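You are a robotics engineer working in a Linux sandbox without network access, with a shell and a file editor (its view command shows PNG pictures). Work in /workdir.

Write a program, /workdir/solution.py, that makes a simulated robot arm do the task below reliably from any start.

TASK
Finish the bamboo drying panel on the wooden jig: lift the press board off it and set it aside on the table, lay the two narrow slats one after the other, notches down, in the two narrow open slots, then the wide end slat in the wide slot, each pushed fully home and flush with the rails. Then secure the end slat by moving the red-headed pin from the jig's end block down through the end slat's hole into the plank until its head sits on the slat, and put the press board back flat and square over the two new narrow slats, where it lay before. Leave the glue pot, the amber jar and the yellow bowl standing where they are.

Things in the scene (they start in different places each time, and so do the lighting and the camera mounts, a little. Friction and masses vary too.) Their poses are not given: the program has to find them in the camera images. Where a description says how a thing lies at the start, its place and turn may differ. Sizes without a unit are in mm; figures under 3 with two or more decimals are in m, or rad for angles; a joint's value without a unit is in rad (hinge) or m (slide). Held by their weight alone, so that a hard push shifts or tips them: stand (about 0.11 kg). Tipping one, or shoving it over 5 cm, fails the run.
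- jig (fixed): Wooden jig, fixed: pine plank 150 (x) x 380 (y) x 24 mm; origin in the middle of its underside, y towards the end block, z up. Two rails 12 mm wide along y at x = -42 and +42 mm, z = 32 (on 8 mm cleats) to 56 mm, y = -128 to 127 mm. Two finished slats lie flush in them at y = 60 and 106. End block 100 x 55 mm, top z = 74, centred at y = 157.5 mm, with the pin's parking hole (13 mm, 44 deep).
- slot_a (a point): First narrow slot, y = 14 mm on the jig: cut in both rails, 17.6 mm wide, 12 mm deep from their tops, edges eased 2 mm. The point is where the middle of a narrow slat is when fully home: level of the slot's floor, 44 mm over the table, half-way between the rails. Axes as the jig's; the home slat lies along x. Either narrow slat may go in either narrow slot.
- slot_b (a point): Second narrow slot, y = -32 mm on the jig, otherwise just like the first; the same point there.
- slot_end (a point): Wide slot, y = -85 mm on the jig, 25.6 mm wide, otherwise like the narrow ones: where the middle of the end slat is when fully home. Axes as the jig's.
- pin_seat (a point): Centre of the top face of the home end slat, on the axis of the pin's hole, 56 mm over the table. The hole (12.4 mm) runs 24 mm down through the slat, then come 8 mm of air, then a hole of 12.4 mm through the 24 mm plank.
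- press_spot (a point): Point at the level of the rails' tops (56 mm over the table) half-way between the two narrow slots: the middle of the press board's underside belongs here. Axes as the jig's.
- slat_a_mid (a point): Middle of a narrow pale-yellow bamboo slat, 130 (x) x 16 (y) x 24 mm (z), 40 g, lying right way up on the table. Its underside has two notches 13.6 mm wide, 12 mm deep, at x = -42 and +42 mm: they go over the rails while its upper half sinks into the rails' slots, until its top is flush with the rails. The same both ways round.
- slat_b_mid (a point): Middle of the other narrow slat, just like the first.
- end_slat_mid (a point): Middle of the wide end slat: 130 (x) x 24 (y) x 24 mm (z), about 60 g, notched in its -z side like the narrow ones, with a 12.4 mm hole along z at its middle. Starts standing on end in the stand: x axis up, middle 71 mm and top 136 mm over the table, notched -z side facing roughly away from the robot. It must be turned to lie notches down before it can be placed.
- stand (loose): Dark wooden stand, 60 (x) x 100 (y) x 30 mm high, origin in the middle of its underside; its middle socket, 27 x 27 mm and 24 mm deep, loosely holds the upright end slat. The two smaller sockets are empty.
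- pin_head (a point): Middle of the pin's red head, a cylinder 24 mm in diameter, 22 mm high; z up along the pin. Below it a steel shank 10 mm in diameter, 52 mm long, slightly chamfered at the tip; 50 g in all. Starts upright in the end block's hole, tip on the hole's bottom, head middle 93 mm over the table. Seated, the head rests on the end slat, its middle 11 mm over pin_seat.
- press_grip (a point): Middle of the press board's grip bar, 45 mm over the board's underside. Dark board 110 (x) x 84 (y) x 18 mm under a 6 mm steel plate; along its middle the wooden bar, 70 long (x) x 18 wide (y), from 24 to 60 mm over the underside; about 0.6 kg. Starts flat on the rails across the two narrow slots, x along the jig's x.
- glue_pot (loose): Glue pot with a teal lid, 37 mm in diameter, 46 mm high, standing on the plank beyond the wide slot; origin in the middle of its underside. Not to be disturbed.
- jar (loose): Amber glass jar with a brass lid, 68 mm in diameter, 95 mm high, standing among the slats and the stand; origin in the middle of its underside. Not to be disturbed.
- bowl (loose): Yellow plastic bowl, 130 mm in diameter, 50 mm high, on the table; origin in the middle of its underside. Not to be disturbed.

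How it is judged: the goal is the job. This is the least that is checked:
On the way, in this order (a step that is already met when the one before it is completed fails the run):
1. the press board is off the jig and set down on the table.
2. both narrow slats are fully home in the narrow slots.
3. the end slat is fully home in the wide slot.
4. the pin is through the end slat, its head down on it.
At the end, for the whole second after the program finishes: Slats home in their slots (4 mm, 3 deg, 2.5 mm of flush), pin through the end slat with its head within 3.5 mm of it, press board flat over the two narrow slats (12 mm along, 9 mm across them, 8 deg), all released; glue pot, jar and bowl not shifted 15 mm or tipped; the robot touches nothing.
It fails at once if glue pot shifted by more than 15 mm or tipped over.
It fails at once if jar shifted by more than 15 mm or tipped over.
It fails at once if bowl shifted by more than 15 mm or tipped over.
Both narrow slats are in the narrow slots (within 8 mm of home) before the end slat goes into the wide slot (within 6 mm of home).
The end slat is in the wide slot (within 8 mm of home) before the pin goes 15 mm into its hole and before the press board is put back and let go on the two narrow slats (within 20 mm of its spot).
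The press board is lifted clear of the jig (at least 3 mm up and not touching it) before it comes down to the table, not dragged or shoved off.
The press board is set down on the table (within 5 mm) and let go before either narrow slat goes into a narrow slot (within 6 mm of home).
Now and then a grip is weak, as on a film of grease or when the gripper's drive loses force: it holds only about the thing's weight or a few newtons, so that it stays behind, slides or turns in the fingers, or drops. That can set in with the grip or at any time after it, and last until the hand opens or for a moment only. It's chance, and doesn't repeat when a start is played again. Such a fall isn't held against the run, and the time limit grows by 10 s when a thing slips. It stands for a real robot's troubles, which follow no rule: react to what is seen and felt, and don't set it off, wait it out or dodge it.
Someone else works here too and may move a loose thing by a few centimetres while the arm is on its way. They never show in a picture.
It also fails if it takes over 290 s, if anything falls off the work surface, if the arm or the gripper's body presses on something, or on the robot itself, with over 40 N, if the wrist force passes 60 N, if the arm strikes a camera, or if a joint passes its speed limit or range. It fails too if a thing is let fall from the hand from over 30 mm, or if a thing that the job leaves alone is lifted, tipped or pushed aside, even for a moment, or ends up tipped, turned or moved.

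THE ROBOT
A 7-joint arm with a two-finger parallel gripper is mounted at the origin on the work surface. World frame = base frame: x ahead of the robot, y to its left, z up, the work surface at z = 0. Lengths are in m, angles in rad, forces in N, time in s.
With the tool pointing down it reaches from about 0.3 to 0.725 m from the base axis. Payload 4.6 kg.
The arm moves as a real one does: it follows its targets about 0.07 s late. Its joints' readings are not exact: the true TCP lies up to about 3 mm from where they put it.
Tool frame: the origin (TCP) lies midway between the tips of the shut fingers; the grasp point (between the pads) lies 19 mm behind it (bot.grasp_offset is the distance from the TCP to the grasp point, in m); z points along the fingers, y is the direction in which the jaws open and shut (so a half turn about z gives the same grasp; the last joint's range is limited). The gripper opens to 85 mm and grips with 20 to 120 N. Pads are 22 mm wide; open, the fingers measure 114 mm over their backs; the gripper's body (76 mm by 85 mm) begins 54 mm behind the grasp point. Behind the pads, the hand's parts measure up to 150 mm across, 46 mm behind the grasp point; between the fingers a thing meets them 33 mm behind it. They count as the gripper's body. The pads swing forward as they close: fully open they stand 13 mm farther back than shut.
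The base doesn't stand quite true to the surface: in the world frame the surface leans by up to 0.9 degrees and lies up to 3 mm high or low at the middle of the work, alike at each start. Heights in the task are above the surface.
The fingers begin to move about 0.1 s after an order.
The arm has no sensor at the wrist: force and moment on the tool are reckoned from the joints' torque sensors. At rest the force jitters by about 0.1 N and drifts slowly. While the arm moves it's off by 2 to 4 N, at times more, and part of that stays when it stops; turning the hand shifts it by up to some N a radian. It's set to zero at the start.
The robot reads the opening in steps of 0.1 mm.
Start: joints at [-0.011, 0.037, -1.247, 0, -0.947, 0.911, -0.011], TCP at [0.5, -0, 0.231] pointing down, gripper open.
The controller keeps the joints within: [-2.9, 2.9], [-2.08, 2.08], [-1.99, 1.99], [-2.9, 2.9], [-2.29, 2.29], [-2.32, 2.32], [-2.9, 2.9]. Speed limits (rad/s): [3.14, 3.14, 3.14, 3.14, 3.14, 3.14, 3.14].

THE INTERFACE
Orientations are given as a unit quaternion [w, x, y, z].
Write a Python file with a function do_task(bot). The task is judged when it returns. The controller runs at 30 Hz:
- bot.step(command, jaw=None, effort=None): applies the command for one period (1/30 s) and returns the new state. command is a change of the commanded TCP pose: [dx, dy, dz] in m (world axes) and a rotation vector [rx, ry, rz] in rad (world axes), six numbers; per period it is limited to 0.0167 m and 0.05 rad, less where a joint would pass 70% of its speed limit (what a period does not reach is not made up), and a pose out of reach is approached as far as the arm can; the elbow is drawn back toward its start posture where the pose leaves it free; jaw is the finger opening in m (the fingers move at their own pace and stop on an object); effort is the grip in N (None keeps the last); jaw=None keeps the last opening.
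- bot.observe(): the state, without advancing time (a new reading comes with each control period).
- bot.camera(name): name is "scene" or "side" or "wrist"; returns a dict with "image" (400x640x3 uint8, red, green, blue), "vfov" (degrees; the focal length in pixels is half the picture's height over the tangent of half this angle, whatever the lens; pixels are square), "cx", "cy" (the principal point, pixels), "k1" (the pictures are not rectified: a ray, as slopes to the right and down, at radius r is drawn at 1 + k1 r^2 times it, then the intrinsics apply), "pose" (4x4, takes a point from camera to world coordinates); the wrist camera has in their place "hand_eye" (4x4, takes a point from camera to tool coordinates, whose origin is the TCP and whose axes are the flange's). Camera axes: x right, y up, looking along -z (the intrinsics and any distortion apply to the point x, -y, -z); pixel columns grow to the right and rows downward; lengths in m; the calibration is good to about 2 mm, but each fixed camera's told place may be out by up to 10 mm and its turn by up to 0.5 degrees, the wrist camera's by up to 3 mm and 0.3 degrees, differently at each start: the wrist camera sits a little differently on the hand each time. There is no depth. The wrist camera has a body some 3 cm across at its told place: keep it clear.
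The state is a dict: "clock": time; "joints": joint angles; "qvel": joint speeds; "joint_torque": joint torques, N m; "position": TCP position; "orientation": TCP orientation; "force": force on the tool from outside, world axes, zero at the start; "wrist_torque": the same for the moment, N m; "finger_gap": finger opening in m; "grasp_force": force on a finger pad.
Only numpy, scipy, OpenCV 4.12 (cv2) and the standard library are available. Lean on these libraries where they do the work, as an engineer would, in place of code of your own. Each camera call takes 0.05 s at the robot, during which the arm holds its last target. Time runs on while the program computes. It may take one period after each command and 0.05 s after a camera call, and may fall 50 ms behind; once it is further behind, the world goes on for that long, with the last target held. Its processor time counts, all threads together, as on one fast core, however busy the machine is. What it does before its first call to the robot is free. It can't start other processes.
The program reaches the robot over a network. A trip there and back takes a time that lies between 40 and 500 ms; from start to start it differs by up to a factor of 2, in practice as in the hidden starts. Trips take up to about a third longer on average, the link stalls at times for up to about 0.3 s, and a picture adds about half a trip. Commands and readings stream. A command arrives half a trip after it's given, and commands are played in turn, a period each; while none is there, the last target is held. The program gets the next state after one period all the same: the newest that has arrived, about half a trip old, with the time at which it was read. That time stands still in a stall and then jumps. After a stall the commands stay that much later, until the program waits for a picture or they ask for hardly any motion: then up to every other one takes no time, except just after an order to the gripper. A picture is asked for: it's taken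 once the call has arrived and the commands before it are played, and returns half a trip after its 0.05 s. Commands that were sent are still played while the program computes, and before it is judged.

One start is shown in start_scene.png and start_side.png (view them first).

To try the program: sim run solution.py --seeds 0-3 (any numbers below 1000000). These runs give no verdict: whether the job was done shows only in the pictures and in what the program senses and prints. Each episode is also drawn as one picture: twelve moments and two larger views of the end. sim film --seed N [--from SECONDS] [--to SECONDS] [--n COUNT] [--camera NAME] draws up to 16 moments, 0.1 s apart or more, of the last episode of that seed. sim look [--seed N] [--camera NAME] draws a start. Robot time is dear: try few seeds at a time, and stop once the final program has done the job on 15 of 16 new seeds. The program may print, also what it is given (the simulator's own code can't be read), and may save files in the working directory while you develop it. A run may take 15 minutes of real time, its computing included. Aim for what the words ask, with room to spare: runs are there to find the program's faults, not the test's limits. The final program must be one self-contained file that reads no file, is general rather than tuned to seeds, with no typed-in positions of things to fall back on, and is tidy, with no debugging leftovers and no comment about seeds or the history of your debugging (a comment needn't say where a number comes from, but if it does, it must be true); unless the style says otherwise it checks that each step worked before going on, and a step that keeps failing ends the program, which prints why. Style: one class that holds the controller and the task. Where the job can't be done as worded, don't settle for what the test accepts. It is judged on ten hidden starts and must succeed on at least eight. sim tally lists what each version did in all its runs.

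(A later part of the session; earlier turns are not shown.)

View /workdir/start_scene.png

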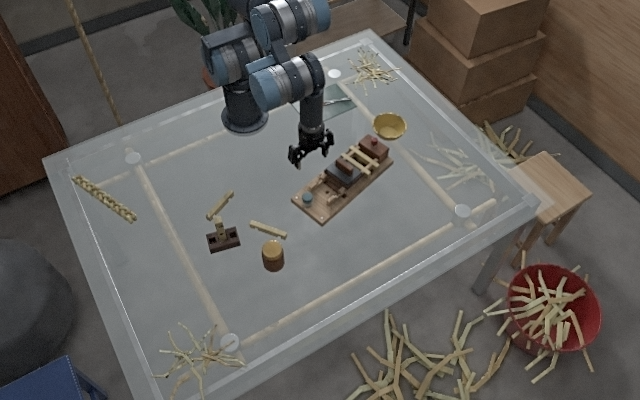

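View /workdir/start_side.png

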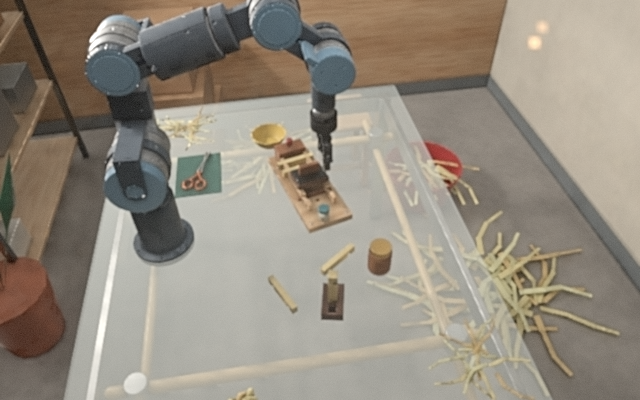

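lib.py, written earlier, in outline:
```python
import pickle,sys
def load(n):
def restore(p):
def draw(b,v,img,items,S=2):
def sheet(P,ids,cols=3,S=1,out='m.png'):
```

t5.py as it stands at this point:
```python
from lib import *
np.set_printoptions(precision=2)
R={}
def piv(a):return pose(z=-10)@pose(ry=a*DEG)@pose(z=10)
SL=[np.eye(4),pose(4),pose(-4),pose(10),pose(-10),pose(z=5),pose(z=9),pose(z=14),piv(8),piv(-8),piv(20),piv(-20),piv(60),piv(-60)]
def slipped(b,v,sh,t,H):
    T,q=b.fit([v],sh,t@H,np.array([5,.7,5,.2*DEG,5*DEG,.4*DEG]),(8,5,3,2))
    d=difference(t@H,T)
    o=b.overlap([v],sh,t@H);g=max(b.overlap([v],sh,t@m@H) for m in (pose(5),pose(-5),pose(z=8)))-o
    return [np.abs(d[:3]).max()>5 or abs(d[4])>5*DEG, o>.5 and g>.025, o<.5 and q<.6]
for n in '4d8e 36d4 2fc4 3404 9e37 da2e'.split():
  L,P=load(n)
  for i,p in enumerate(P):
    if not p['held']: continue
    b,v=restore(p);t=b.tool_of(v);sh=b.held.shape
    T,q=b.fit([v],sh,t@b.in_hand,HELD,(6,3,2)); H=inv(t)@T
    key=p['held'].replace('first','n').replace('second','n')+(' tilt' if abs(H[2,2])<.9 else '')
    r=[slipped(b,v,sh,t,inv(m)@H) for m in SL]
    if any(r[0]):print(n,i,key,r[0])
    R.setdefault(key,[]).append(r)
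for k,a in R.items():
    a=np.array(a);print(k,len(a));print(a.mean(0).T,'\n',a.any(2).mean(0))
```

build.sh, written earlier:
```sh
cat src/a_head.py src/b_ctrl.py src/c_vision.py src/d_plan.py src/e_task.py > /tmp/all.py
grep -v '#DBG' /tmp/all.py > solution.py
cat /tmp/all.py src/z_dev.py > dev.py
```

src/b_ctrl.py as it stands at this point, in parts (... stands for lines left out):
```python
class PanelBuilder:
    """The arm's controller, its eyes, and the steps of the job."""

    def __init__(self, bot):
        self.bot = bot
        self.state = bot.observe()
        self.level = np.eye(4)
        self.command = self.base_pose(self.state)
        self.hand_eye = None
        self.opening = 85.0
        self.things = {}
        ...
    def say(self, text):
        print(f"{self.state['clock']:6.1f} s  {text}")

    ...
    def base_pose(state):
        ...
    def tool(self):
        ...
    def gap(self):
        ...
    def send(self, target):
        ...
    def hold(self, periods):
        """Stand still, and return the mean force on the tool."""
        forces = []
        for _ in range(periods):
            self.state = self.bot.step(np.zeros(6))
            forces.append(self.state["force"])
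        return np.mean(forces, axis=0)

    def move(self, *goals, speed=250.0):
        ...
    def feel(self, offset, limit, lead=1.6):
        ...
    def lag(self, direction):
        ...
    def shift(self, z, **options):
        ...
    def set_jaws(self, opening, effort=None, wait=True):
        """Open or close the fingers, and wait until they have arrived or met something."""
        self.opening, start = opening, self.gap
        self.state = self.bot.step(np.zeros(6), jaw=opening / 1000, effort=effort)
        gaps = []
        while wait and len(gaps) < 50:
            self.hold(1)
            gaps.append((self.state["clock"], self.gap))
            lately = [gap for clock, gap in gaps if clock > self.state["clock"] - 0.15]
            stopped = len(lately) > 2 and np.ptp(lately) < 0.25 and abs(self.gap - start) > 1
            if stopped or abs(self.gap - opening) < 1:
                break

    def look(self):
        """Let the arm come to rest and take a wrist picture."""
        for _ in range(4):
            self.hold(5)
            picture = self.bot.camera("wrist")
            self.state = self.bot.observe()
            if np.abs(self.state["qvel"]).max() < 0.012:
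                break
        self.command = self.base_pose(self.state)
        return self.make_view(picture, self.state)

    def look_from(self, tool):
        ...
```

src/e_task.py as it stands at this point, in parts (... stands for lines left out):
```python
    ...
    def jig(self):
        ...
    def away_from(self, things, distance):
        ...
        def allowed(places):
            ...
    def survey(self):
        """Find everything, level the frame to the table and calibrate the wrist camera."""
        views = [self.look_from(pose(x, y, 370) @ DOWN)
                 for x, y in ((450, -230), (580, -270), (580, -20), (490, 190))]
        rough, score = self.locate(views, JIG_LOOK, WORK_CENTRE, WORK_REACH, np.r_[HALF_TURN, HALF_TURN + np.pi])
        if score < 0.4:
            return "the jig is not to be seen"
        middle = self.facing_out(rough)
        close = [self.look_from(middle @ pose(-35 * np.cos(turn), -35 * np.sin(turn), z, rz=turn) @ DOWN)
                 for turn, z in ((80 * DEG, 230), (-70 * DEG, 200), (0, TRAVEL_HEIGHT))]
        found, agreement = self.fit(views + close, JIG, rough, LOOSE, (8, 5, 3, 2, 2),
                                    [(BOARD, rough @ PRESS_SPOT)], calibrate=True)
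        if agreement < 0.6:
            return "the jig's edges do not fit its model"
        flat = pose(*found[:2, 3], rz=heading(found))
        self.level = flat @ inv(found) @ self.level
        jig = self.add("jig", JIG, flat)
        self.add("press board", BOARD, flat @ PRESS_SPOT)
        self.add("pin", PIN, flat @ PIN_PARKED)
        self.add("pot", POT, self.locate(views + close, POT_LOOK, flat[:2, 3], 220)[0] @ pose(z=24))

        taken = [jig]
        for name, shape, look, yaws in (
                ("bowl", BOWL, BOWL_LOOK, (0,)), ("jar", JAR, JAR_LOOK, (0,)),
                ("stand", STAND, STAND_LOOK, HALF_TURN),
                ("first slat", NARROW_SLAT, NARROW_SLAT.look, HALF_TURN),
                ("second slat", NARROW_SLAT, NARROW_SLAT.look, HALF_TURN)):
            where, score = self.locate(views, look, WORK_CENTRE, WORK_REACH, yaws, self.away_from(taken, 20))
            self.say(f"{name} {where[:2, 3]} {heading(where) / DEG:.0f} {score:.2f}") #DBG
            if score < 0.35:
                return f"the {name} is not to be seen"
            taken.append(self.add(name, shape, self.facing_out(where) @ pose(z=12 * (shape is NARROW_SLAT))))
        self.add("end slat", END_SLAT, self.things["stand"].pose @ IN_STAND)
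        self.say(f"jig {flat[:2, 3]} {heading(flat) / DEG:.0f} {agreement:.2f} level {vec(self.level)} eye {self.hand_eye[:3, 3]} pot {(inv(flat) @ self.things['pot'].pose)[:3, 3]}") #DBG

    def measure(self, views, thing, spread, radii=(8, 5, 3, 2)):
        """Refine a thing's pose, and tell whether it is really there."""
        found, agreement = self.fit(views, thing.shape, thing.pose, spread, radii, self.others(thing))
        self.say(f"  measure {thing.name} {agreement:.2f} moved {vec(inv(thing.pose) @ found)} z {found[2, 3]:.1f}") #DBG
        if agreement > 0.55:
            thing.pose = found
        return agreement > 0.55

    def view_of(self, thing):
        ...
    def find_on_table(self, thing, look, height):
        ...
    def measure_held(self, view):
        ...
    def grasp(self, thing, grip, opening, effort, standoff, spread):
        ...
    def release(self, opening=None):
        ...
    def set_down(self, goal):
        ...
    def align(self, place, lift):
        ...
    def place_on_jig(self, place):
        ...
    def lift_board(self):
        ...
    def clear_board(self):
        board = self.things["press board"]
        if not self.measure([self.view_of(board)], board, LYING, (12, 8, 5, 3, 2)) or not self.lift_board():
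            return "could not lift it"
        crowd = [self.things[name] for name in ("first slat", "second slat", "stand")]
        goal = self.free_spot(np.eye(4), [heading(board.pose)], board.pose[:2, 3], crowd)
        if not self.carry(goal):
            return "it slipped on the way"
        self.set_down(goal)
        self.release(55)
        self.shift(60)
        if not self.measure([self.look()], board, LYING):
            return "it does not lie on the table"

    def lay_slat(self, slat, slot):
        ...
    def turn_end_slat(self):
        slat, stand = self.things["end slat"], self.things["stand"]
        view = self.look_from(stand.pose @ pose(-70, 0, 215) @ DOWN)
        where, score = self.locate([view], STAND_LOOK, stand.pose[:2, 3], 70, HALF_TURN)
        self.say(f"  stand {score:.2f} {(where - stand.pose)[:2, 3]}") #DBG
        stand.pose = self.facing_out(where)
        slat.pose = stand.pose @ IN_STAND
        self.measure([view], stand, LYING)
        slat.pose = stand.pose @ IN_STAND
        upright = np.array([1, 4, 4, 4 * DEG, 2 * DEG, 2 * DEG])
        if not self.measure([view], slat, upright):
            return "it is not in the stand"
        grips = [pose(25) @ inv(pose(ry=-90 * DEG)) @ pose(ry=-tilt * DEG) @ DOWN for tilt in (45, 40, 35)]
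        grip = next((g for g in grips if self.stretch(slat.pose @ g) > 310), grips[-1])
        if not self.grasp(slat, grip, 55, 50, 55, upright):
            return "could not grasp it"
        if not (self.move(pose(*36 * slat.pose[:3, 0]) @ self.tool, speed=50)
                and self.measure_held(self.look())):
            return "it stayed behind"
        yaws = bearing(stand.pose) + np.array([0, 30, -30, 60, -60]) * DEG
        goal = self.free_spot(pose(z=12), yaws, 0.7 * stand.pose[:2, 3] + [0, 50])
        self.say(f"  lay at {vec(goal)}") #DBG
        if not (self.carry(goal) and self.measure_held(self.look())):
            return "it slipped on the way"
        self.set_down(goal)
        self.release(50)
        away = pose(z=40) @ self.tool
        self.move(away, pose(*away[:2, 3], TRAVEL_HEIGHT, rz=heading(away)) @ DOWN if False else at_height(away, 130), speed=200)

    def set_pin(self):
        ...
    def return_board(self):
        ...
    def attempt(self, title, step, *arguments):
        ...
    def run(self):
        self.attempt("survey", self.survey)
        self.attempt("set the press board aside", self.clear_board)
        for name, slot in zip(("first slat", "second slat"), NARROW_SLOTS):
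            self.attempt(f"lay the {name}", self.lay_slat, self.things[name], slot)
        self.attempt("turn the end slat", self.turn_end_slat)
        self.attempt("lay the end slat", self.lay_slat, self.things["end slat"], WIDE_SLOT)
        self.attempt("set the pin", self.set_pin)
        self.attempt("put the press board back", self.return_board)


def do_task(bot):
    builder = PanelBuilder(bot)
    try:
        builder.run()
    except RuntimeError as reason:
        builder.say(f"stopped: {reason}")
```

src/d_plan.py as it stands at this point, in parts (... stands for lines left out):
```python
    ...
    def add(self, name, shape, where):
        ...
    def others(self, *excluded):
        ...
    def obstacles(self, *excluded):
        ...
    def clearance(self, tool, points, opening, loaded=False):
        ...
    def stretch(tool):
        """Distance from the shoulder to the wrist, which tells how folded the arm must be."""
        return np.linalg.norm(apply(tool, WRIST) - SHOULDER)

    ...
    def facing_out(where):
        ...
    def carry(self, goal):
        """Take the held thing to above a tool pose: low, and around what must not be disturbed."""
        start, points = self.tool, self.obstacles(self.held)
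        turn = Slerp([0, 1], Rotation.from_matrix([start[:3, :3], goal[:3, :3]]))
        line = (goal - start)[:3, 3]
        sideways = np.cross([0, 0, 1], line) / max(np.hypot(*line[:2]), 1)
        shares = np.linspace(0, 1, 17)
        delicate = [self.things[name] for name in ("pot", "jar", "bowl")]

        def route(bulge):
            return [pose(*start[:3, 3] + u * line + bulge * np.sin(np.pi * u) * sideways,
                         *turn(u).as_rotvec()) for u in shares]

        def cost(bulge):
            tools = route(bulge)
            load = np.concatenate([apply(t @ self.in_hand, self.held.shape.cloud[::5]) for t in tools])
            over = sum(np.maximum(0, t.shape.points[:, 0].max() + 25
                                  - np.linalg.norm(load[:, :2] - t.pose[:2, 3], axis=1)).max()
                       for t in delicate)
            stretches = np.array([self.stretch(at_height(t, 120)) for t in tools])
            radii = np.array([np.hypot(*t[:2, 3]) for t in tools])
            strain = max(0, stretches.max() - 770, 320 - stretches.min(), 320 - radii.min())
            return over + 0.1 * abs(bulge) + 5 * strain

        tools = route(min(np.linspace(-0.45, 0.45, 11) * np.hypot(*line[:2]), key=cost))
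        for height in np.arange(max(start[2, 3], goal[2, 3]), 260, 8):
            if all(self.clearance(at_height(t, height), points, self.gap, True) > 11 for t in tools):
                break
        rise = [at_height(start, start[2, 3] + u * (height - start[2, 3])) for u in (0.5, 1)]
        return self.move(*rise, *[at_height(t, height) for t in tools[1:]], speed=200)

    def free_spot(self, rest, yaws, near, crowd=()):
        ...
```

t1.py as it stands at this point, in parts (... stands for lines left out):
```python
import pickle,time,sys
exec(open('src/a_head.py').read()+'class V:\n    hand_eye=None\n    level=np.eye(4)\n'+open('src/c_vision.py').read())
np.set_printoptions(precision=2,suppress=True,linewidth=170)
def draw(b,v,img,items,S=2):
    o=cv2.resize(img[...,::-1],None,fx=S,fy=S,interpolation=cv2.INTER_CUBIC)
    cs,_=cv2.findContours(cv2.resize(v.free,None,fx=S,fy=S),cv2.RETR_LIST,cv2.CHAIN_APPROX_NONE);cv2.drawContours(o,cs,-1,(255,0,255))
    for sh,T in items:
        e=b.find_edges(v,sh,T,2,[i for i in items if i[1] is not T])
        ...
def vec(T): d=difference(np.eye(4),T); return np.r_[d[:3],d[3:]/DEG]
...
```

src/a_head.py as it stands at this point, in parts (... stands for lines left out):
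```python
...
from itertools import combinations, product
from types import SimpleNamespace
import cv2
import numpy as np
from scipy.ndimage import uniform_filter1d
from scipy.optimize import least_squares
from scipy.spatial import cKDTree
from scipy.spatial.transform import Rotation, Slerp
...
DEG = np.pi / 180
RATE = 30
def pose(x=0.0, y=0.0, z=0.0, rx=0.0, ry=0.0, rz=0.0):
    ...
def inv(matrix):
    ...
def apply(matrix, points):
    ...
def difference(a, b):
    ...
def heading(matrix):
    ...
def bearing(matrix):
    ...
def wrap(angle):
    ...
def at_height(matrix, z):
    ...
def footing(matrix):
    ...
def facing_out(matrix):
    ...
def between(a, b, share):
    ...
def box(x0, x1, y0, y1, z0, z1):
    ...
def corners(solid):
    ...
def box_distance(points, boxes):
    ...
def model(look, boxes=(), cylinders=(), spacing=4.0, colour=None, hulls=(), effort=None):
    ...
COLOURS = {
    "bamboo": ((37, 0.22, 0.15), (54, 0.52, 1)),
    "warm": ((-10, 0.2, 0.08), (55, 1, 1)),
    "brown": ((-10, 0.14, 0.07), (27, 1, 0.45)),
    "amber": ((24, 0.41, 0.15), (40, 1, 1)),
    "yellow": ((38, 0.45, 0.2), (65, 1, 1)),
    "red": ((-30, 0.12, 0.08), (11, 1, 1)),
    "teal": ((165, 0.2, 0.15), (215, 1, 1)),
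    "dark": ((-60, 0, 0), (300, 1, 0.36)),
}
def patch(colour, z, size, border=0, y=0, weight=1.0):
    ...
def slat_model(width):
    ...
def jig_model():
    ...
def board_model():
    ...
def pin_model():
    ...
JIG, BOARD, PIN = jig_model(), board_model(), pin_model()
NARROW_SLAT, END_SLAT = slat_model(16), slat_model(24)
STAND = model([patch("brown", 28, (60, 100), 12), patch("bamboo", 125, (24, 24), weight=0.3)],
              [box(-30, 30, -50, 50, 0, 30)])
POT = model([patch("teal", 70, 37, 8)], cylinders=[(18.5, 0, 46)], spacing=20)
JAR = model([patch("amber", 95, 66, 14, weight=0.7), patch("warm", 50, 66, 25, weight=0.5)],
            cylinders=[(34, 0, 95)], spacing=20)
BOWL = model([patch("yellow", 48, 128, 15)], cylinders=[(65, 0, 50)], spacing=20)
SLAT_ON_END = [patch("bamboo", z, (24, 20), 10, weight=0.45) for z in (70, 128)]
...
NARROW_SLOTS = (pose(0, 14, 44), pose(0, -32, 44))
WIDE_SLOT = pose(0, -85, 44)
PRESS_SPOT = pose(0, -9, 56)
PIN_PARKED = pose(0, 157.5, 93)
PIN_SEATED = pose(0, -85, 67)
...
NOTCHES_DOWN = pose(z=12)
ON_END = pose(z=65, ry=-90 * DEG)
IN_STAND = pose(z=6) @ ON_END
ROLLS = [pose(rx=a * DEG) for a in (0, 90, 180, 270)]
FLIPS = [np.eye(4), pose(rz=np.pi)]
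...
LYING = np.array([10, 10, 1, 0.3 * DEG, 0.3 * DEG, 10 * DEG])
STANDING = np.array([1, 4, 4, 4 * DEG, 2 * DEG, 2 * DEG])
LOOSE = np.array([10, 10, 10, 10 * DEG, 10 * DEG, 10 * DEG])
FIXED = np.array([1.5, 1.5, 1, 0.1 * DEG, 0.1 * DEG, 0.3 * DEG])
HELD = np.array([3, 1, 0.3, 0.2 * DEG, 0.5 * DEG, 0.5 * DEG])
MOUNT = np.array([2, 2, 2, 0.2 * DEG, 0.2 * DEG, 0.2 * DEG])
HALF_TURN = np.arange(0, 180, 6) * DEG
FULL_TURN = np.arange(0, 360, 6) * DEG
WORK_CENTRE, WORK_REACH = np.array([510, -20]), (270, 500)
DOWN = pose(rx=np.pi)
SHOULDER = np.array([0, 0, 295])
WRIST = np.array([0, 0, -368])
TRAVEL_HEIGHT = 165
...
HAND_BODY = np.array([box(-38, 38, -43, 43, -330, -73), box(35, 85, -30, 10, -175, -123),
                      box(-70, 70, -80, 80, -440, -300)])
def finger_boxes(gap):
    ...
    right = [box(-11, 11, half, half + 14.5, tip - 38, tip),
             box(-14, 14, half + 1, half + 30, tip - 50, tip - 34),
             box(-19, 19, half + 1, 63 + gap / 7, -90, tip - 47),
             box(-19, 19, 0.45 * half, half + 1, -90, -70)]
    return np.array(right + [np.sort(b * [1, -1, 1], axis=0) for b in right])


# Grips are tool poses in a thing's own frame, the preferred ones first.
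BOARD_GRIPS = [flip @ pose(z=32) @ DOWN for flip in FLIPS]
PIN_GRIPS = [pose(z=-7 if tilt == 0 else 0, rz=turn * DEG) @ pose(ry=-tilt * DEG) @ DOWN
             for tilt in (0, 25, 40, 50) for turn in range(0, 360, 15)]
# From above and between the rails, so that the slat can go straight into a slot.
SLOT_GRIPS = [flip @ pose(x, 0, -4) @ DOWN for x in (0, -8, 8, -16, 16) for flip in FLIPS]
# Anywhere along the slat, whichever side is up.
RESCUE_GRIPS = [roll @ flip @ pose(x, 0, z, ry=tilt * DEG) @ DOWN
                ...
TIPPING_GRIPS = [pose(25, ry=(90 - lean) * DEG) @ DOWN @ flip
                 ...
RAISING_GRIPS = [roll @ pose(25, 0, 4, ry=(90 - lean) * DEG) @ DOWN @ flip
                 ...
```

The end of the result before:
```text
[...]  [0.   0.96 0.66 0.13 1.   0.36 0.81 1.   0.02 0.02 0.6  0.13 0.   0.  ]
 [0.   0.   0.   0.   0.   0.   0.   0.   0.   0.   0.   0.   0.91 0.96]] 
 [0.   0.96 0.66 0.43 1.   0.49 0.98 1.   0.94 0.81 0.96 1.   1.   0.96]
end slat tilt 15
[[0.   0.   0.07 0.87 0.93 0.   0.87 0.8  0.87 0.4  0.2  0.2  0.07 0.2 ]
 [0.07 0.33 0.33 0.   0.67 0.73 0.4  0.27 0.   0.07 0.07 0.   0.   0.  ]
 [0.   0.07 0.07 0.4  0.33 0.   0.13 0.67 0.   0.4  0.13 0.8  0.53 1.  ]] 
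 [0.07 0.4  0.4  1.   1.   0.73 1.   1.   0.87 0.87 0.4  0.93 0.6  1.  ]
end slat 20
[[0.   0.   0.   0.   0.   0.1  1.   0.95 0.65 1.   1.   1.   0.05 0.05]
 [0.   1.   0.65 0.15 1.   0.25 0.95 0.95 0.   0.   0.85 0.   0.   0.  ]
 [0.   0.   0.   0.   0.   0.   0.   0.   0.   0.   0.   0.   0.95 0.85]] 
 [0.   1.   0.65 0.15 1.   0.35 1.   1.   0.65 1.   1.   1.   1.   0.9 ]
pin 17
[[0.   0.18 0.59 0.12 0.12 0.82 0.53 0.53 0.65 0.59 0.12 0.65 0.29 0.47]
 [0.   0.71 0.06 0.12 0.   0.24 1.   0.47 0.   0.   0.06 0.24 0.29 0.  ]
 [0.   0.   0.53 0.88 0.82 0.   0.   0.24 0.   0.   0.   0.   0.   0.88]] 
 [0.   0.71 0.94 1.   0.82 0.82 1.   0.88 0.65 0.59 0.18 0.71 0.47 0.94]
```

```bash
cd /workdir; cat > src/b_ctrl.py <<'E'
class PanelBuilder:
    """The arm's controller, its eyes, and the steps of the job.

    A check that fails raises RuntimeError. The step is then begun again from what is seen.
    """

    def __init__(self, bot):
        self.bot = bot
        self.state = bot.observe()
        self.level = np.eye(4)  # base frame to table frame
        self.command = self.base_pose(self.state)
        self.hand_eye = None
        self.things = {}
        self.held = None
        self.in_hand = None  # pose of the held thing in the tool frame
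        self.held_gap = None

    def say(self, text):
        print(f"{self.state['clock']:6.1f} s  {text}")

    @staticmethod
    def require(condition, trouble):
        if not condition:
            raise RuntimeError(trouble)

    # ------------------------------------------------------------ arm and gripper

    @staticmethod
    def base_pose(state):
        turn = Rotation.from_quat(state["orientation"], scalar_first=True)
        return pose(*1000 * np.asarray(state["position"]), *turn.as_rotvec())

    @property
    def tool(self):
        return self.level @ self.command

    @property
    def gap(self):
        return 1000 * self.state["finger_gap"]

    @property
    def lag(self):
        """How far the command is ahead of the last reading."""
        return (self.command - self.base_pose(self.state))[:3, 3]

    @property
    def at_rest(self):
        return np.abs(self.state["qvel"]).max() < 0.012

    def send(self, target):
        """Command a tool pose for one period, and notice when the held thing has left the fingers."""
        target = inv(self.level) @ target
        turn = Rotation.from_matrix(target[:3, :3] @ self.command[:3, :3].T).as_rotvec()
        self.state = self.bot.step(np.r_[(target - self.command)[:3, 3] / 1000, turn])
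        self.command = target
        if self.held and self.gap < self.held_gap - 9:
            thing, self.held = self.held, None
            thing.pose, thing.lost = self.level @ self.base_pose(self.state) @ self.in_hand, True
            raise RuntimeError(f"the {thing.name} left the fingers")

    def hold(self, periods):
        """Stand still, and return the mean force on the tool."""
        forces = []
        for _ in range(periods):
            self.state = self.bot.step(np.zeros(6))
            forces.append(self.state["force"])
        return np.mean(forces, axis=0)

    def move(self, *goals, speed=250.0):
        """Move through tool poses with rounded corners, turning at no more than 1 rad/s."""
        poses = np.array([self.tool, *goals])
        turns = Rotation.from_matrix(poses[:, :3, :3])
        lengths = np.linalg.norm(np.diff(poses[:, :3, 3], axis=0), axis=1)
        spans = np.maximum(lengths / speed, (turns[1:] * turns[:-1].inv()).magnitude())
        times = np.r_[0, np.cumsum(spans + 1e-3)]
        ramp = 3 if speed < 120 else 6
        ticks = np.clip(np.arange(-2 * ramp, times[-1] * RATE + 2 * ramp + 1) / RATE, 0, times[-1])
        path = np.column_stack([np.interp(ticks, times, c) for c in (*poses[:, :3, 3].T, times)])
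        for _ in range(2):
            path = uniform_filter1d(path, ramp, axis=0, mode="nearest")
        path = path[1:][np.diff(path[:, 3]) > 1e-9]
        rotations = Slerp(times, turns)(np.clip(path[:, 3], 0, times[-1])).as_rotvec()
        for place, rotation in zip(path[:, :3], rotations):
            self.send(pose(*place, *rotation))

    def rise(self, distance, speed=150.0):
        self.move(pose(z=distance) @ self.tool, speed=speed)

    def feel(self, offset, limit=8.0, lead=1.6):
        """Move by an offset until the force rises by `limit`, and return the distance left.

        The arm is stiff and its readings come late, so the command never runs more
        than `lead` ahead of the last reading. That bounds the force of a contact.
        """
        for _ in range(20):
            self.hold(1)
            if self.at_rest and np.abs(self.lag).max() < 1:
                break
        start, length = self.tool, np.linalg.norm(offset)
        direction = np.asarray(offset) / length
        rest, slack = self.hold(3), self.lag @ direction
        sent, ahead, last_load, waited = 0.0, 0.0, 0.0, 0
        while (sent < length - 0.01 or ahead > 0.3) and waited < 2 * RATE:
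            stride = np.clip(min(lead - ahead, length - sent), 0, lead / 7)
            waited = 0 if stride > 0.02 else waited + 1
            sent += stride
            self.send(pose(*sent * direction) @ start)
            ahead = self.lag @ direction - slack
            force = self.state["force"] - rest
            load = max(-force @ direction, 0.6 * np.linalg.norm(force))
            if min(load, last_load) > limit or load > 2 * limit:
                self.send(pose(*(sent - ahead - 0.4) * direction) @ start)
                break
            last_load = load
        return length - sent + ahead

    def set_jaws(self, opening, effort=None, wait=True):
        """Open or close the fingers, and wait until they have arrived or met something."""
        start, readings = self.gap, []
        self.state = self.bot.step(np.zeros(6), jaw=opening / 1000, effort=effort)
        while wait and len(readings) < 2 * RATE and abs(self.gap - opening) > 1:
            self.hold(1)
            readings.append((self.state["clock"], self.gap))
            lately = [gap for clock, gap in readings if clock > self.state["clock"] - 0.15]
            steady = len(set(readings[-len(lately):])) > 2 and np.ptp(lately) < 0.25
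            if steady and abs(self.gap - start) > 1:
                break

    def look(self):
        """Let the arm come to rest and take a wrist picture."""
        for _ in range(4):
            self.hold(5)
            picture = self.bot.camera("wrist")
            self.state = self.bot.observe()
            if self.at_rest:
                break
        self.command = self.base_pose(self.state)
        return self.make_view(picture, self.state)

    def look_from(self, goal):
        """Take the empty hand over everything to a viewpoint, and look."""
        start = self.tool
        radius = np.hypot(*goal[:2, 3])
        goal = pose(*goal[:2, 3] * (np.clip(radius, 310, 710) / radius - 1)) @ goal
        height = max(TRAVEL_HEIGHT, min(start[2, 3], goal[2, 3]))
        start, end = (at_height(t, max(height, t[2, 3])) for t in (start, goal))
        self.move(start, between(start, end, 0.5), end, goal, speed=330)
        return self.look()

E
cat > src/d_plan.py <<'E'
    # ------------------------------------------------------------ finding things

    @property
    def jig(self):
        return self.things["jig"].pose

    def add(self, name, shape, where):
        self.things[name] = SimpleNamespace(name=name, shape=shape, pose=where, lost=False)
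        return self.things[name]

    def others(self, thing):
        return [(t.shape, t.pose) for t in self.things.values() if t is not thing]

    def obstacles(self, thing=None):
        """Points on everything but the thing."""
        return np.concatenate([apply(where, shape.cloud) for shape, where in self.others(thing)])

    def vacant(self, thing, distance):
        """Test for places on the table that keep a distance from everything but the thing."""
        tree = cKDTree(self.obstacles(thing)[:, :2])
        return lambda places: tree.query(places, distance_upper_bound=distance)[0] > distance

    @staticmethod
    def lowest(thing):
        return apply(thing.pose, thing.shape.points)[:, 2].min()

    @staticmethod
    def on_end(thing):
        return thing.shape in (NARROW_SLAT, END_SLAT) and abs(thing.pose[2, 0]) > 0.9

    def on_table(self, thing):
        return abs(self.lowest(thing)) < 5 and np.abs(thing.pose[2, :3]).max() > np.cos(4 * DEG)

    def measure(self, views, thing, spread, radii=(8, 5, 3, 2)):
        """Refine a thing's pose, and tell whether it is really there."""
        found, agreement = self.fit(views, thing.shape, thing.pose, spread, radii, self.others(thing))
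        coloured = self.overlap(views, thing.shape, found) if thing.shape.effort else 1
        self.say(f"  measure {thing.name} {agreement:.2f} {coloured:.2f} moved {vec(inv(thing.pose) @ found)} z {found[2, 3]:.1f}") #DBG
        there = agreement > 0.35 and coloured > 0.25 and agreement + coloured > 1.1
        if there:
            thing.pose = found
        return there

    def follow(self, view, thing):
        """Find a thing again that someone may have shifted on the table."""
        where, score = self.locate([view], thing.shape.look, thing.pose[:2, 3], 80, HALF_TURN,
                                   self.vacant(thing, 12) if thing.shape is not STAND else None)
        self.say(f"  follow {thing.name} {score:.2f} {(where - thing.pose)[:2, 3]}") #DBG
        if score < 0.45:
            return False
        before = footing(thing.pose)
        where = where @ FLIPS[int(where[:3, 0] @ before[:3, 0] < 0)]
        thing.pose = where @ inv(before) @ thing.pose
        return self.measure([view], thing, LYING)

    def find(self, thing):
        """Measure a thing from above where it was last, or else search for it."""
        stand = self.things["stand"]
        if thing.lost:
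            there = False
        elif self.on_end(thing):
            in_stand = np.linalg.norm((thing.pose - stand.pose)[:2, 3]) < 20
            base = stand.pose if in_stand else pose(*thing.pose[:2, 3], rz=bearing(thing.pose))
            view = self.look_from(facing_out(base) @ pose(-70, 0, 215) @ DOWN)
            if in_stand and self.follow(view, stand):
                thing.pose = stand.pose @ inv(base) @ thing.pose
            there = self.measure([view], thing, STANDING)
        else:
            view = self.look_from(facing_out(footing(thing.pose)) @ pose(-20, 0, TRAVEL_HEIGHT) @ DOWN)
            if thing.shape is not PIN and self.on_table(thing):
                there = self.follow(view, thing)
            else:
                there = self.measure([view], thing, *self.steady(thing))
        if not there:
            self.search(thing)

    def steady(self, thing):
        """Spread and search radii for a thing that rests about as it is believed to."""
        if thing.shape is PIN:
            return np.array([2, 2, 0.7, 1 * DEG, 1 * DEG, 0.1 * DEG]), (5, 3, 2)
        return STANDING if self.on_end(thing) else LYING, (12, 8, 5, 3, 2)

    def guesses(self, views, thing, centre, reach):
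        """Poses in which a thing may have come to rest, on the table or on top of something."""
        def best(look, yaws, lifts):
            found = []
            for lift in lifts:
                raised = [SimpleNamespace(**{**vars(p), "z": p.z + lift}) for p in look]
                where, score = self.locate(views, raised, centre, reach, yaws)
                found.append((score, pose(z=lift) @ where))
            self.say(f"  best {[(round(float(s), 2), w[:3, 3]) for s, w in found]}") #DBG
            return max(found, key=lambda f: f[0])

        shape = thing.shape
        if shape is PIN:
            head = pose(z=14) @ best(shape.look, (0,), range(0, 91, 15))[1]
            return [head] + [head @ pose(rz=turn * DEG) @ pose(ry=lean * DEG)
                             for lean in (25, 55, 82, 105) for turn in range(0, 360, 30)]
        score, where = best(shape.look, HALF_TURN, (-2, 12, 26, 40, 56))
        if shape is BOARD:
            return [where @ pose(rx=a * DEG, ry=b * DEG) for a, b in product((0, -18, 18), repeat=2)]
        end_score, end = best(SLAT_ON_END, HALF_TURN[::2], (0,))
        if end_score > score:
            return [end @ pose(rz=turn * DEG) @ ON_END for turn in range(0, 360, 45)]
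        return [where @ pose(z=12, ry=slope * DEG) @ roll for slope in (0, -12, 12, -24, 24) for roll in ROLLS]

    def search(self, thing):
        """Find a thing in any pose, from three sides: near its last place, then farther out."""
        self.say(f"searching for the {thing.name}")
        thing.lost, centre, shape = True, thing.pose[:2, 3], thing.shape
        for height, reach in ((190, 130), (330, 300), (190, 60)):
            out = pose(*centre, height, rz=np.arctan2(centre[1], centre[0]))
            views = [self.look_from(out @ pose(x, y) @ DOWN) for x, y in ((-20, -100), (-130, 0), (-20, 100))]
            for view, (other, where) in product(views, self.others(thing)):
                if other.colour == shape.colour:
                    self.mask(view, shape.colour)[self.silhouette(view, other.hulls, where) > 0] = 0.3

            def rate(guess, radii):
                found, agreement = self.fit(views, shape, guess, LOOSE, radii, self.others(thing))
                sunk = max(0, -apply(found, shape.points)[:, 2].min() - 5)
                return agreement + self.overlap(views, shape, found) - sunk / 20, found

            rough = sorted((rate(g, (10, 5)) for g in self.guesses(views, thing, centre, reach)),
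                           key=lambda r: -r[0])
            score, found = max((rate(g, (6, 4, 3, 2)) for _, g in rough[:4]), key=lambda r: r[0])
            if shape in (NARROW_SLAT, END_SLAT):
                score, found = max((rate(found @ roll, (5, 3, 2)) for roll in ROLLS), key=lambda r: r[0])
            self.say(f"  search {score:.2f} at {found[:3, 3]} up {found[2, :3] * 10} rough {np.array([r[0] for r in rough[:6]]) * 100}") #DBG
            if score > 1.0 and height < 300:
                thing.pose, thing.lost = found, False
                return
            if height > 300:
                centre = found[:2, 3]
        raise RuntimeError(f"the {thing.name} is not to be seen")

    def check_held(self, view):
        """Refine the held thing's pose in the hand. It must not have slid or turned."""
        shape, tool = self.held.shape, self.tool_of(view)
        found, agreement = self.fit([view], shape, tool @ self.in_hand, HELD, (6, 3, 2))
        in_hand, coloured = inv(tool) @ found, self.overlap([view], shape, found)
        gain = max(self.overlap([view], shape, tool @ slip @ in_hand) for slip in SLIPS) - coloured
        loose, loose_agreement = self.fit([view], shape, found, SLIPPING)
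        stray = np.abs(difference(found, loose) / SLIPPING)[[0, 2, 4]].max()
        self.say(f"  held {self.held.name} {agreement:.2f} {coloured:.2f} gain {gain:.3f} loose {loose_agreement:.2f} {stray:.1f} moved {vec(inv(self.in_hand) @ in_hand)} at {in_hand[:3, 3]} gap {self.gap:.1f} {self.state['grasp_force']:.0f}") #DBG
        self.require((agreement > 0.6 or coloured > 0.5)
                     and gain < 0.03 + 0.3 * max(0.9 - coloured, 0)
                     and (stray < 1 or loose_agreement < agreement + 0.05),
                     f"the {self.held.name} has slipped in the fingers")
        self.in_hand, self.held.pose = in_hand, found

    # ------------------------------------------------------------ keeping clear

    @staticmethod
    def stretch(tool):
        """Distance from the shoulder to the wrist, which tells how folded the arm must be."""
        return np.linalg.norm(apply(tool, WRIST) - SHOULDER)

    def reachable(self, tool):
        """Whether a tool pose leaves the elbow and the last joint inside their ranges."""
        upright, turn = -tool[2, 2], abs(wrap(heading(tool) - bearing(tool)))
        if upright > np.cos(15 * DEG):
            return turn < 140 * DEG and 300 < self.stretch(tool) < 800
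        return upright > np.cos(57 * DEG) and turn < 95 * DEG and 295 < self.stretch(tool) < 770

    def clearance(self, tool, points, opening, load=None):
        """Distance from the hand, and from the boxes of its load, to the nearest of the points."""
        local = apply(inv(tool), points)
        local = local[np.hypot(local[:, 0], local[:, 1]) < 170]
        room = box_distance(local, np.r_[finger_boxes(opening), HAND_BODY]).min(initial=50)
        if load is not None:
            room = box_distance(apply(inv(self.in_hand), local), load).min(initial=room)
        return room

    @staticmethod
    def width(shape, grip):
        return np.ptp(apply(inv(grip), np.concatenate(shape.hulls))[:, 1])

    def choose_grip(self, shape, where, grips, points):
        """The first of the grips with ample room, or else the roomiest, and the opening for it."""
        best, best_room = None, 2
        for spare, grip in product((26, 14), grips):
            tool = where @ grip
            if not self.reachable(tool) or abs(tool[2, 1]) > 0.45:
                continue
            if apply(tool, corners(finger_boxes(0)[0]))[:, 2].min() < 1.5:
                continue
            opening = self.width(shape, grip) + spare
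            room = min(self.clearance(tool @ pose(z=-back), points, opening) for back in (0, 25, 50))
            if min(room, 10) > best_room + 0.5:
                best, best_room = (grip, opening), room
            if best_room > 9.5:
                break
        return best

    def free_spot(self, rest, near, next_grips=None):
        """Tool pose that leaves the held thing resting as `rest` on free table near a point."""
        thing, points = self.held, self.obstacles(self.held)
        spots = np.mgrid[300:690:20, -420:421:20].reshape(2, -1).T
        spots = spots[(np.abs(np.hypot(*spots.T) - 520) < 180) & self.vacant(thing, 65)(spots)]
        costs = np.linalg.norm(spots - near, axis=1)
        if thing.shape is BOARD:
            for name in ("first slat", "second slat", "stand"):
                distance = np.linalg.norm(spots - self.things[name].pose[:2, 3], axis=1)
                costs += 3 * np.maximum(0, 200 - distance)
        unturned = heading(self.tool) - heading(rest @ inv(self.in_hand))
        turns = np.array([0, 30, -30, 60, -60, 90, -90, 130, -130, 180]) * DEG
        tools = [pose(rz=unturned + turn) @ rest @ inv(self.in_hand) for turn in turns]
        for margin, spot, tool in product((30, 18, 8), spots[np.argsort(costs)], tools):
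            tool = tool + np.outer([*spot, 0, 0], [0, 0, 0, 1])
            if (self.reachable(tool) and 330 < self.stretch(tool) < 745
                    and self.clearance(tool, points, self.gap + 25, thing.shape.boxes) > margin
                    and (not next_grips or self.choose_grip(thing.shape, tool @ self.in_hand, next_grips, points))):
                return tool
        raise RuntimeError(f"there is no free place on the table for the {thing.name}")

    def carry(self, goal, load=None):
        """Take the held thing to above a tool pose: low, and around what must not be disturbed."""
        start, points = self.tool, self.obstacles(self.held)
        load = self.held.shape.boxes if load is None else load
        outline = apply(self.in_hand, np.concatenate([corners(b) for b in load] + [[[0, 0, 0]]]))
        sideways = np.cross([0, 0, 1], (goal - start)[:3, 3])
        straight = [(np.sin(np.pi * u), between(start, goal, u)) for u in np.linspace(0, 1, 17)]

        def route(bulge):
            return [pose(*bulge * share * sideways) @ tool for share, tool in straight]

        def cost(bulge):
            tools = route(bulge)
            swept = np.concatenate([apply(tool, outline) for tool in tools])[:, :2]
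            over = sum(max(0, radius - np.linalg.norm(swept - self.things[name].pose[:2, 3], axis=1).min())
                       for name, radius in (("pot", 50), ("jar", 65), ("bowl", 95)))
            stretches = [self.stretch(at_height(tool, 120)) for tool in tools]
            innermost = min(np.hypot(*tool[:2, 3]) for tool in tools)
            strain = max(0, max(stretches) - 770, 320 - min(stretches), 320 - innermost)
            return over + 0.1 * abs(bulge) * np.linalg.norm(sideways) + 5 * strain

        tools = route(min(np.linspace(-0.45, 0.45, 11), key=cost))
        hang = max(-(tool[2, :3] @ outline.T).min() for tool in tools)
        lowest = max(start[2, 3], goal[2, 3], hang + 10)
        for height in lowest + np.arange(0, 200, 8):
            if all(self.clearance(at_height(t, height), points, self.gap, load) > 11 for t in tools):
                break
        self.say(f"  carry at {height:.0f} to {vec(goal)}") #DBG
        self.move(at_height(start, height), speed=200)
        self.move(*[at_height(tool, height) for tool in tools[1:]], speed=200)

E
cat > src/e_task.py <<'E'
    # ------------------------------------------------------------ handling things

    def pick(self, thing, grips, lift):
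        """Grasp a thing that has just been found, lift it, and check that it came along."""
        choice = self.choose_grip(thing.shape, thing.pose, grips, self.obstacles(thing))
        self.require(choice, f"there is no room to grasp the {thing.name}")
        grip, opening = choice
        self.set_jaws(opening, thing.shape.effort, wait=False)
        depth = -apply(inv(grip), np.concatenate(thing.shape.hulls))
        standoff = pose(z=-depth[np.abs(depth[:, 0]) < 70, 2].max() - 12)
        above = thing.pose @ grip @ standoff
        over = at_height(above, max(self.tool[2, 3], above[2, 3]))
        self.say(f"  grip {vec(grip)} open {opening:.0f} standoff {standoff[2, 3]:.0f} room {self.clearance(thing.pose @ grip, self.obstacles(thing), opening):.0f}") #DBG
        self.move(between(self.tool, over, 0.5), over, above, speed=200)
        before = thing.pose
        self.require(self.measure([self.look()], thing, *self.steady(thing))
                     and np.linalg.norm((thing.pose - before)[:3, 3]) < 7,
                     f"the {thing.name} is no longer where it was")

        goal = thing.pose @ grip
        self.move(goal @ standoff, speed=60)
        short = self.feel((goal - self.tool)[:3, 3], lead=2.6)
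        self.require(short < 5, f"the fingers met something beside the {thing.name}")
        if short > 0.5:
            self.move(self.tool @ pose(z=-3), speed=60)
        self.set_jaws(0, thing.shape.effort)
        self.require(abs(self.gap - self.width(thing.shape, grip)) < 3.5, f"the fingers missed the {thing.name}")

        self.held, self.in_hand, self.held_gap = thing, inv(self.tool) @ thing.pose, self.gap
        self.rise(lift, speed=60)
        try:
            self.check_held(self.look())
        except RuntimeError:
            self.feel((0, 0, -lift), lead=2.6)
            self.release(lost=True)
            raise

    def release(self, lost=False):
        """Open the fingers and draw them back."""
        thing, self.held = self.held, None
        thing.pose, thing.lost = self.tool @ self.in_hand, lost
        self.set_jaws(self.held_gap + (14 if thing.shape is not BOARD else 30))
        self.move(self.tool @ pose(z=-55), speed=150)

    def set_down(self, goal):
        """Lower the held thing until it rests, about where the tool pose says, and let go."""
        self.move(pose(z=5) @ goal, speed=100)
        self.check_held(self.look())
        landed = self.feel((0, 0, -11)) > 0.5
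        self.release(lost=not landed)

    def transfer(self, thing, grips, rest, next_grips=None, lift=14):
        """Pick a thing up and leave it on free table, resting as `rest`."""
        self.pick(thing, grips, lift)
        near = thing.pose[:2, 3]
        if rest is None:
            rest = max((ROLLS[i] for i in range(4)), key=lambda roll: roll[2] @ thing.pose[2] * 1 if False else roll[2, :3] @ thing.pose[2, :3])
            rest = pose(z=-apply(rest, thing.shape.points)[:, 2].min()) @ rest
        goal = self.free_spot(rest, near, next_grips)
        self.carry(goal)
        self.set_down(goal)

    def put_away(self):
        """Put down a thing that may hang anyhow in the fingers. It turns flat as it meets the table."""
        thing, hang = self.held, 45 if self.held.shape is BOARD else 95
        self.in_hand = np.eye(4)
        spots = np.mgrid[340:620:20, -400:401:20].reshape(2, -1).T
        spots = spots[np.abs(np.hypot(*spots.T) - 490) < 120]
        room = np.minimum(cKDTree(self.obstacles(thing)[:, :2]).query(spots)[0], 135)
        spot = spots[np.argmax(room - 0.05 * np.linalg.norm(spots - self.tool[:2, 3], axis=1))]
        goal = pose(*spot, hang + 10, rz=np.arctan2(spot[1], spot[0])) @ DOWN
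        self.carry(goal, load=box(-85, 85, -45, 45, -30, hang)[None])
        self.move(goal, speed=100)
        if thing.shape is not BOARD:
            self.set_jaws(0, 20, wait=False)
        self.feel((0, 0, -hang - 2), limit=10, lead=2.6)
        self.release(lost=True)

    def measure_jig(self, view):
        self.require(self.measure([view], self.things["jig"], FIXED, (5, 3, 2)), "the jig is not where it was")

    def bring(self, place, lift):
        """Bring the held thing to `lift` above a place on the jig, seeing both in one picture."""
        def goal():
            return self.jig @ pose(z=lift) @ place @ inv(self.in_hand)

        self.carry(pose(z=8) @ goal())
        self.move(pose(z=8) @ goal(), speed=100)
        for count in range(5):
            view = self.look()
            self.check_held(view)
            self.measure_jig(view)
            error = np.abs(difference(self.tool, goal())[:3]).max()
            self.move(goal(), speed=60)
            if count and error < 1:
                return
        raise RuntimeError(f"the {self.held.name} does not settle over its place")

    def insert(self, place, depth):
        """Push the held thing down to a place on the jig, trying a little aside if it catches."""
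        self.bring(place, depth + 5)
        start = self.tool
        for x, y in ((0, 0), (-0.8, 0), (0.8, 0), (0, -0.8), (0, 0.8), (-1.6, 0), (1.6, 0)):
            self.move(pose(*self.jig[:3, :3] @ [x, y, 0]) @ start, speed=60)
            left = self.feel((0, 0, -depth - 11))
            self.say(f"  pushed, {left - 6:.1f} short, force {self.state['force']}") #DBG
            if left < 6 + 4:
                return self.release()
            self.say(f"the {self.held.name} caught {left - 6:.0f} mm above its place")
            self.rise(depth + 11 - left, speed=60)
            self.check_held(self.look())
        raise RuntimeError(f"the {self.held.name} does not go in")

    def is_at(self, thing, place, across=3.0, turn=2.5 * DEG):
        """Whether a thing is at a place on the jig. The pin may be turned anyhow, the rest half round."""
        relative = inv(self.jig @ place) @ thing.pose
        along = thing.shape is PIN or abs(relative[0, 0]) > np.cos(turn)
        self.say(f"  home {vec(relative)}") if np.abs(relative[:3, 3]).max() < 30 else None #DBG
        return (np.abs(relative[:2, 3]).max() < across and abs(relative[2, 3]) < 2.5
                and relative[2, 2] > np.cos(turn * (2 if thing.shape is PIN else 1)) and along)

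    def confirm(self, thing, place, **tolerances):
        """Look from two places at a thing just let go, to see that it is at its place on the jig."""
        views = [self.look(), self.look_from(facing_out(self.jig @ pose(*place[:2, 3])) @ pose(-30, -60, TRAVEL_HEIGHT) @ DOWN)]
        self.measure_jig(views[0])
        spread = np.array([3, 3, 4, 1 * DEG, 2 * DEG, 2 * DEG])
        thing.lost = not (self.measure(views, thing, spread) and self.is_at(thing, place, **tolerances))
        self.require(not thing.lost, f"the {thing.name} is not at its place")

    def way_round(self, place, turns):
        """Of the turns of a place on the jig, the one that suits the arm and the held thing best."""
        points = self.obstacles(self.held)

        def merit(turned):
            tool = self.jig @ turned @ inv(self.in_hand)
            room = min(self.clearance(tool, points, self.held_gap + 14), 3)
            return 100 * self.reachable(tool) + 5 * room - abs(wrap(heading(tool) - heading(facing_out(self.jig))))

        return max((place @ pose(rz=turn) for turn in turns), key=merit)

    # ------------------------------------------------------------ the job

    def survey(self):
        """Find everything, level the frame to the table and calibrate the wrist camera."""
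        self.things = {}
        views = [self.look_from(pose(x, y, 370) @ DOWN)
                 for x, y in ((430, -250), (580, -270), (580, 30), (400, 260))]
        rough, score = self.locate(views, JIG.look, WORK_CENTRE, WORK_REACH, FULL_TURN)
        self.require(score > 0.4, "the jig is not to be seen")
        close = [self.look_from(facing_out(rough) @ pose(rz=turn * DEG) @ pose(-30, 0, z) @ DOWN)
                 for turn, z in ((80, 230), (-70, 200), (0, TRAVEL_HEIGHT))]
        found, agreement = self.fit(views + close, JIG, rough, LOOSE, (8, 5, 3, 2, 2),
                                    [(BOARD, rough @ PRESS_SPOT)], calibrate=True)
        self.require(agreement > 0.6, "the jig's edges do not fit its model")
        self.level = footing(found) @ inv(found) @ self.level
        self.add("jig", JIG, footing(found))
        self.add("press board", BOARD, self.jig @ PRESS_SPOT)
        self.add("pin", PIN, self.jig @ PIN_PARKED)
        self.add("pot", POT, self.locate(views + close, POT.look, self.jig[:2, 3], 220)[0] @ pose(z=24))
        for name, shape, yaws, rest in (
                ("bowl", BOWL, (0,), pose()), ("jar", JAR, (0,), pose()), ("stand", STAND, HALF_TURN, pose()),
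                ("first slat", NARROW_SLAT, HALF_TURN, NOTCHES_DOWN),
                ("second slat", NARROW_SLAT, HALF_TURN, NOTCHES_DOWN)):
            where, score = self.locate(views, shape.look, WORK_CENTRE, WORK_REACH, yaws, self.vacant(None, 20))
            self.say(f"  {name} {where[:2, 3]} {heading(where) / DEG:.0f} {score:.2f}") #DBG
            self.require(score > 0.3, f"the {name} is not to be seen")
            self.add(name, shape, facing_out(where) @ rest)
        self.add("end slat", END_SLAT, self.things["stand"].pose @ IN_STAND)
        self.say(f"  jig {self.jig[:2, 3]} {heading(self.jig) / DEG:.0f} {agreement:.2f} level {vec(self.level)} eye {self.hand_eye[:3, 3]}") #DBG

    def clear_board(self):
        board = self.things["press board"]
        self.find(board)
        if not self.on_table(board):
            self.transfer(board, BOARD_GRIPS, pose())
            self.find(board)
        self.require(self.on_table(board), "the press board does not lie on the table")

    def turn_notches_down(self, slat):
        """Leave a slat on the table with its notches down and room to grasp it, however it lies."""
        def grasps(grips):
            return self.choose_grip(slat.shape, slat.pose, grips, self.obstacles(slat))

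        for _ in range(4):
            if self.on_end(slat):
                slat.pose = slat.pose @ FLIPS[int(slat.pose[2, 0] < 0)]
                self.transfer(slat, TIPPING_GRIPS, NOTCHES_DOWN, SLOT_GRIPS, lift=38)
            elif slat.pose[2, 2] > 0.7:
                if grasps(SLOT_GRIPS) and abs(slat.pose[2, 0]) < 0.1:
                    return
                self.transfer(slat, RESCUE_GRIPS, NOTCHES_DOWN, SLOT_GRIPS, lift=30)
            else:
                if not grasps(RAISING_GRIPS):
                    slat.pose = slat.pose @ FLIPS[1]
                if grasps(RAISING_GRIPS):
                    self.transfer(slat, RAISING_GRIPS, ON_END, TIPPING_GRIPS)
                else:
                    roll = max(ROLLS, key=lambda r: r[2, :3] @ slat.pose[2, :3])
                    rest = pose(z=-apply(roll, slat.shape.points)[:, 2].min()) @ roll
                    self.transfer(slat, RESCUE_GRIPS, rest, RAISING_GRIPS, lift=30)
            self.find(slat)
        raise RuntimeError(f"the {slat.name} does not come to lie notches down")

    def lay_slat(self, slat, slot):
        self.find(slat)
        if self.is_at(slat, slot):
            return
        self.turn_notches_down(slat)
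        self.pick(slat, SLOT_GRIPS, 14 if self.on_table(slat) else 30)
        self.insert(self.way_round(slot, (0, np.pi)), 24)
        self.confirm(slat, slot)

    def set_pin(self):
        pin = self.things["pin"]
        self.find(pin)
        if self.is_at(pin, PIN_SEATED):
            return
        if pin.pose[2, 2] > 0.99:
            pin.pose = pose(*pin.pose[:3, 3], rz=heading(facing_out(self.jig)))
        self.pick(pin, PIN_GRIPS, 56)
        # Aim half-way between the hole in the slat and the hole in the plank.
        play = np.clip(difference(self.jig @ WIDE_SLOT, self.things["end slat"].pose)[:2], -0.8, 0.8)
        self.insert(self.way_round(pose(*play / 2) @ PIN_SEATED, FULL_TURN[::3]), 52)
        self.confirm(pin, PIN_SEATED)

    def return_board(self):
        board, tolerances = self.things["press board"], {"across": 5, "turn": 4 * DEG}
        self.find(board)
        if self.is_at(board, PRESS_SPOT, **tolerances):
            return
        self.pick(board, BOARD_GRIPS, 14)
        self.bring(self.way_round(PRESS_SPOT, (0, np.pi)), 6)
        self.feel((0, 0, -12))
        self.release()
        self.confirm(board, PRESS_SPOT, **tolerances)

    def attempt(self, title, step, *arguments):
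        """Do a step, beginning it again with an empty hand whenever one of its checks fails."""
        for count in range(TRIES):
            try:
                if self.held:
                    self.put_away()
                elif count:
                    self.set_jaws(max(self.gap, 30))
                    self.move(self.tool @ pose(z=-40), speed=100)
                step(*arguments)
                self.say(f"{title}: done")
                return
            except RuntimeError as error:
                trouble = str(error)
                self.say(f"{title}: {trouble}")
        raise RuntimeError(f"could not {title} in {TRIES} tries, because {trouble}")

    def run(self):
        self.attempt("survey the table", self.survey)
        self.attempt("set the press board aside", self.clear_board)
        for name, slot in zip(("first slat", "second slat", "end slat"), (*NARROW_SLOTS, WIDE_SLOT)):
            self.attempt(f"lay the {name}", self.lay_slat, self.things[name], slot)
        self.attempt("set the pin", self.set_pin)
        self.attempt("put the press board back", self.return_board)


def do_task(bot):
    builder = PanelBuilder(bot)
    try:
        builder.run()
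    except RuntimeError as reason:
        builder.say(f"stopped: {reason}")
E
python3 - <<'E'
s=open('src/e_task.py').read()
i=s.index("        near = thing.pose[:2, 3]\n");j=s.index("        self.carry(goal)\n        self.set_down")
s=s[:i]+"        goal = self.free_spot(rest, thing.pose[:2, 3], next_grips)\n"+s[j:]
open('src/e_task.py','w').write(s)
s=open('src/a_head.py').read()
s=s.replace("RATE = 30\n","RATE = 30\nTRIES = 5\n")
s=s.replace("MOUNT =","SLIPPING = np.array([5, 0.7, 5, 0.2 * DEG, 5 * DEG, 0.4 * DEG])\nMOUNT =")
s=s.replace("# Grips are tool","""# Ways in which a thing can slide or turn between the pads, in the tool frame.
SLIPS = ([pose(x) for x in (-18, -10, -5, 5, 10, 18)] + [pose(z=8), pose(z=15)]
         + [pose(z=-10, ry=a * DEG) @ pose(z=10) for a in (-60, -40, -20, 20, 40, 60)])

# Grips are tool""")
open('src/a_head.py','w').write(s)
E
sh build.sh; cat > t5.py <<'E'
from lib import *
import time
np.set_printoptions(precision=2)
R={}
def piv(a):return pose(z=-10)@pose(ry=a*DEG)@pose(z=10)
SL=[np.eye(4),pose(4),pose(-4),pose(10),pose(-10),pose(z=5),pose(z=9),pose(z=14),piv(8),piv(-8),piv(20),piv(-20),piv(60),piv(-60)]
def slipped(b,v,H):
    b.in_hand=H;b.say=lambda t:setattr(b,'last',t)
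    try:b.check_held(v);return 0
    except RuntimeError:return 1
for n in sys.argv[1:]:
  L,P=load(n)
  for i,p in enumerate(P):
    if not p['held']: continue
    b,v=restore(p);t0=time.time()
    key=p['held'].replace('first','n').replace('second','n')+(' tilt' if abs(b.in_hand[2,2])<.9 else '')
    if slipped(b,v,b.in_hand):print(n,i,b.last)
    dt=time.time()-t0;H=b.in_hand
    R.setdefault(key,[]).append([slipped(b,v,inv(m)@H) for m in SL])
print(dt)
for k,a in R.items(): print(k,len(a),np.mean(a,0))
E
python3 t5.py 4d8e 36d4 2fc4 3404 9e37 da2e
```

```text
4d8e 42   held pin 0.85 0.71 gain 0.095 loose 0.88 0.5 moved [ 0.13 -0.09 -0.08  0.01  0.03  0.  ] at [-0.11 -0.32 -6.91] gap 22.7 31
4d8e 43   held pin 0.40 0.70 gain 0.119 loose 0.58 0.8 moved [ 0.32  0.05 -0.07  0.01 -0.05  0.  ] at [ 0.1  -0.41 -6.9 ] gap 22.7 33
2fc4 42   held pin 0.84 0.71 gain 0.112 loose 0.87 0.4 moved [ 0.13 -0.09 -0.03 -0.15  0.01  0.  ] at [-0.01  0.35 -6.93] gap 22.7 31
2fc4 43   held pin 0.48 0.70 gain 0.132 loose 0.43 0.5 moved [ 0.12  0.64 -0.08  0.01 -0.02 -0.  ] at [ 0.09 -0.26 -6.85] gap 22.7 33
3404 42   held pin 0.88 0.68 gain 0.106 loose 0.92 0.4 moved [ 0.25 -0.   -0.08 -0.05  0.24  0.  ] at [ 0.22 -0.33 -6.86] gap 22.7 33
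3404 43   held pin 0.45 0.62 gain 0.124 loose 0.53 0.4 moved [ 0.25  0.19 -0.08 -0.   -0.01  0.  ] at [ 0.26 -0.54 -6.83] gap 22.7 35
9e37 42   held pin 0.80 0.76 gain 0.084 loose 0.89 0.5 moved [ 0.13  0.01 -0.05 -0.11  0.17  0.  ] at [-0.09  0.23 -6.91] gap 22.7 31
9e37 43   held pin 0.40 0.70 gain 0.132 loose 0.43 0.5 moved [ 0.04  0.37 -0.07 -0.01  0.12 -0.  ] at [-0.11 -0.09 -6.86] gap 22.7 33
0.04152846336364746
press board 24 [0.   0.29 0.58 1.   1.   0.42 0.88 0.92 1.   0.92 0.83 0.75 1.   1.  ]
n slat 47 [0.   0.28 0.72 1.   1.   0.13 0.45 0.98 0.57 0.45 1.   0.89 1.   1.  ]
end slat tilt 15 [0.   0.87 0.07 0.87 1.   0.13 0.73 1.   0.93 1.   0.87 1.   1.   1.  ]
end slat 20 [0.   0.6  0.55 1.   1.   0.2  1.   1.   0.5  1.   1.   1.   1.   1.  ]
pin 17 [0.47 0.47 0.88 1.   1.   0.88 0.94 0.71 0.65 0.76 0.29 0.71 0.47 1.  ]
```

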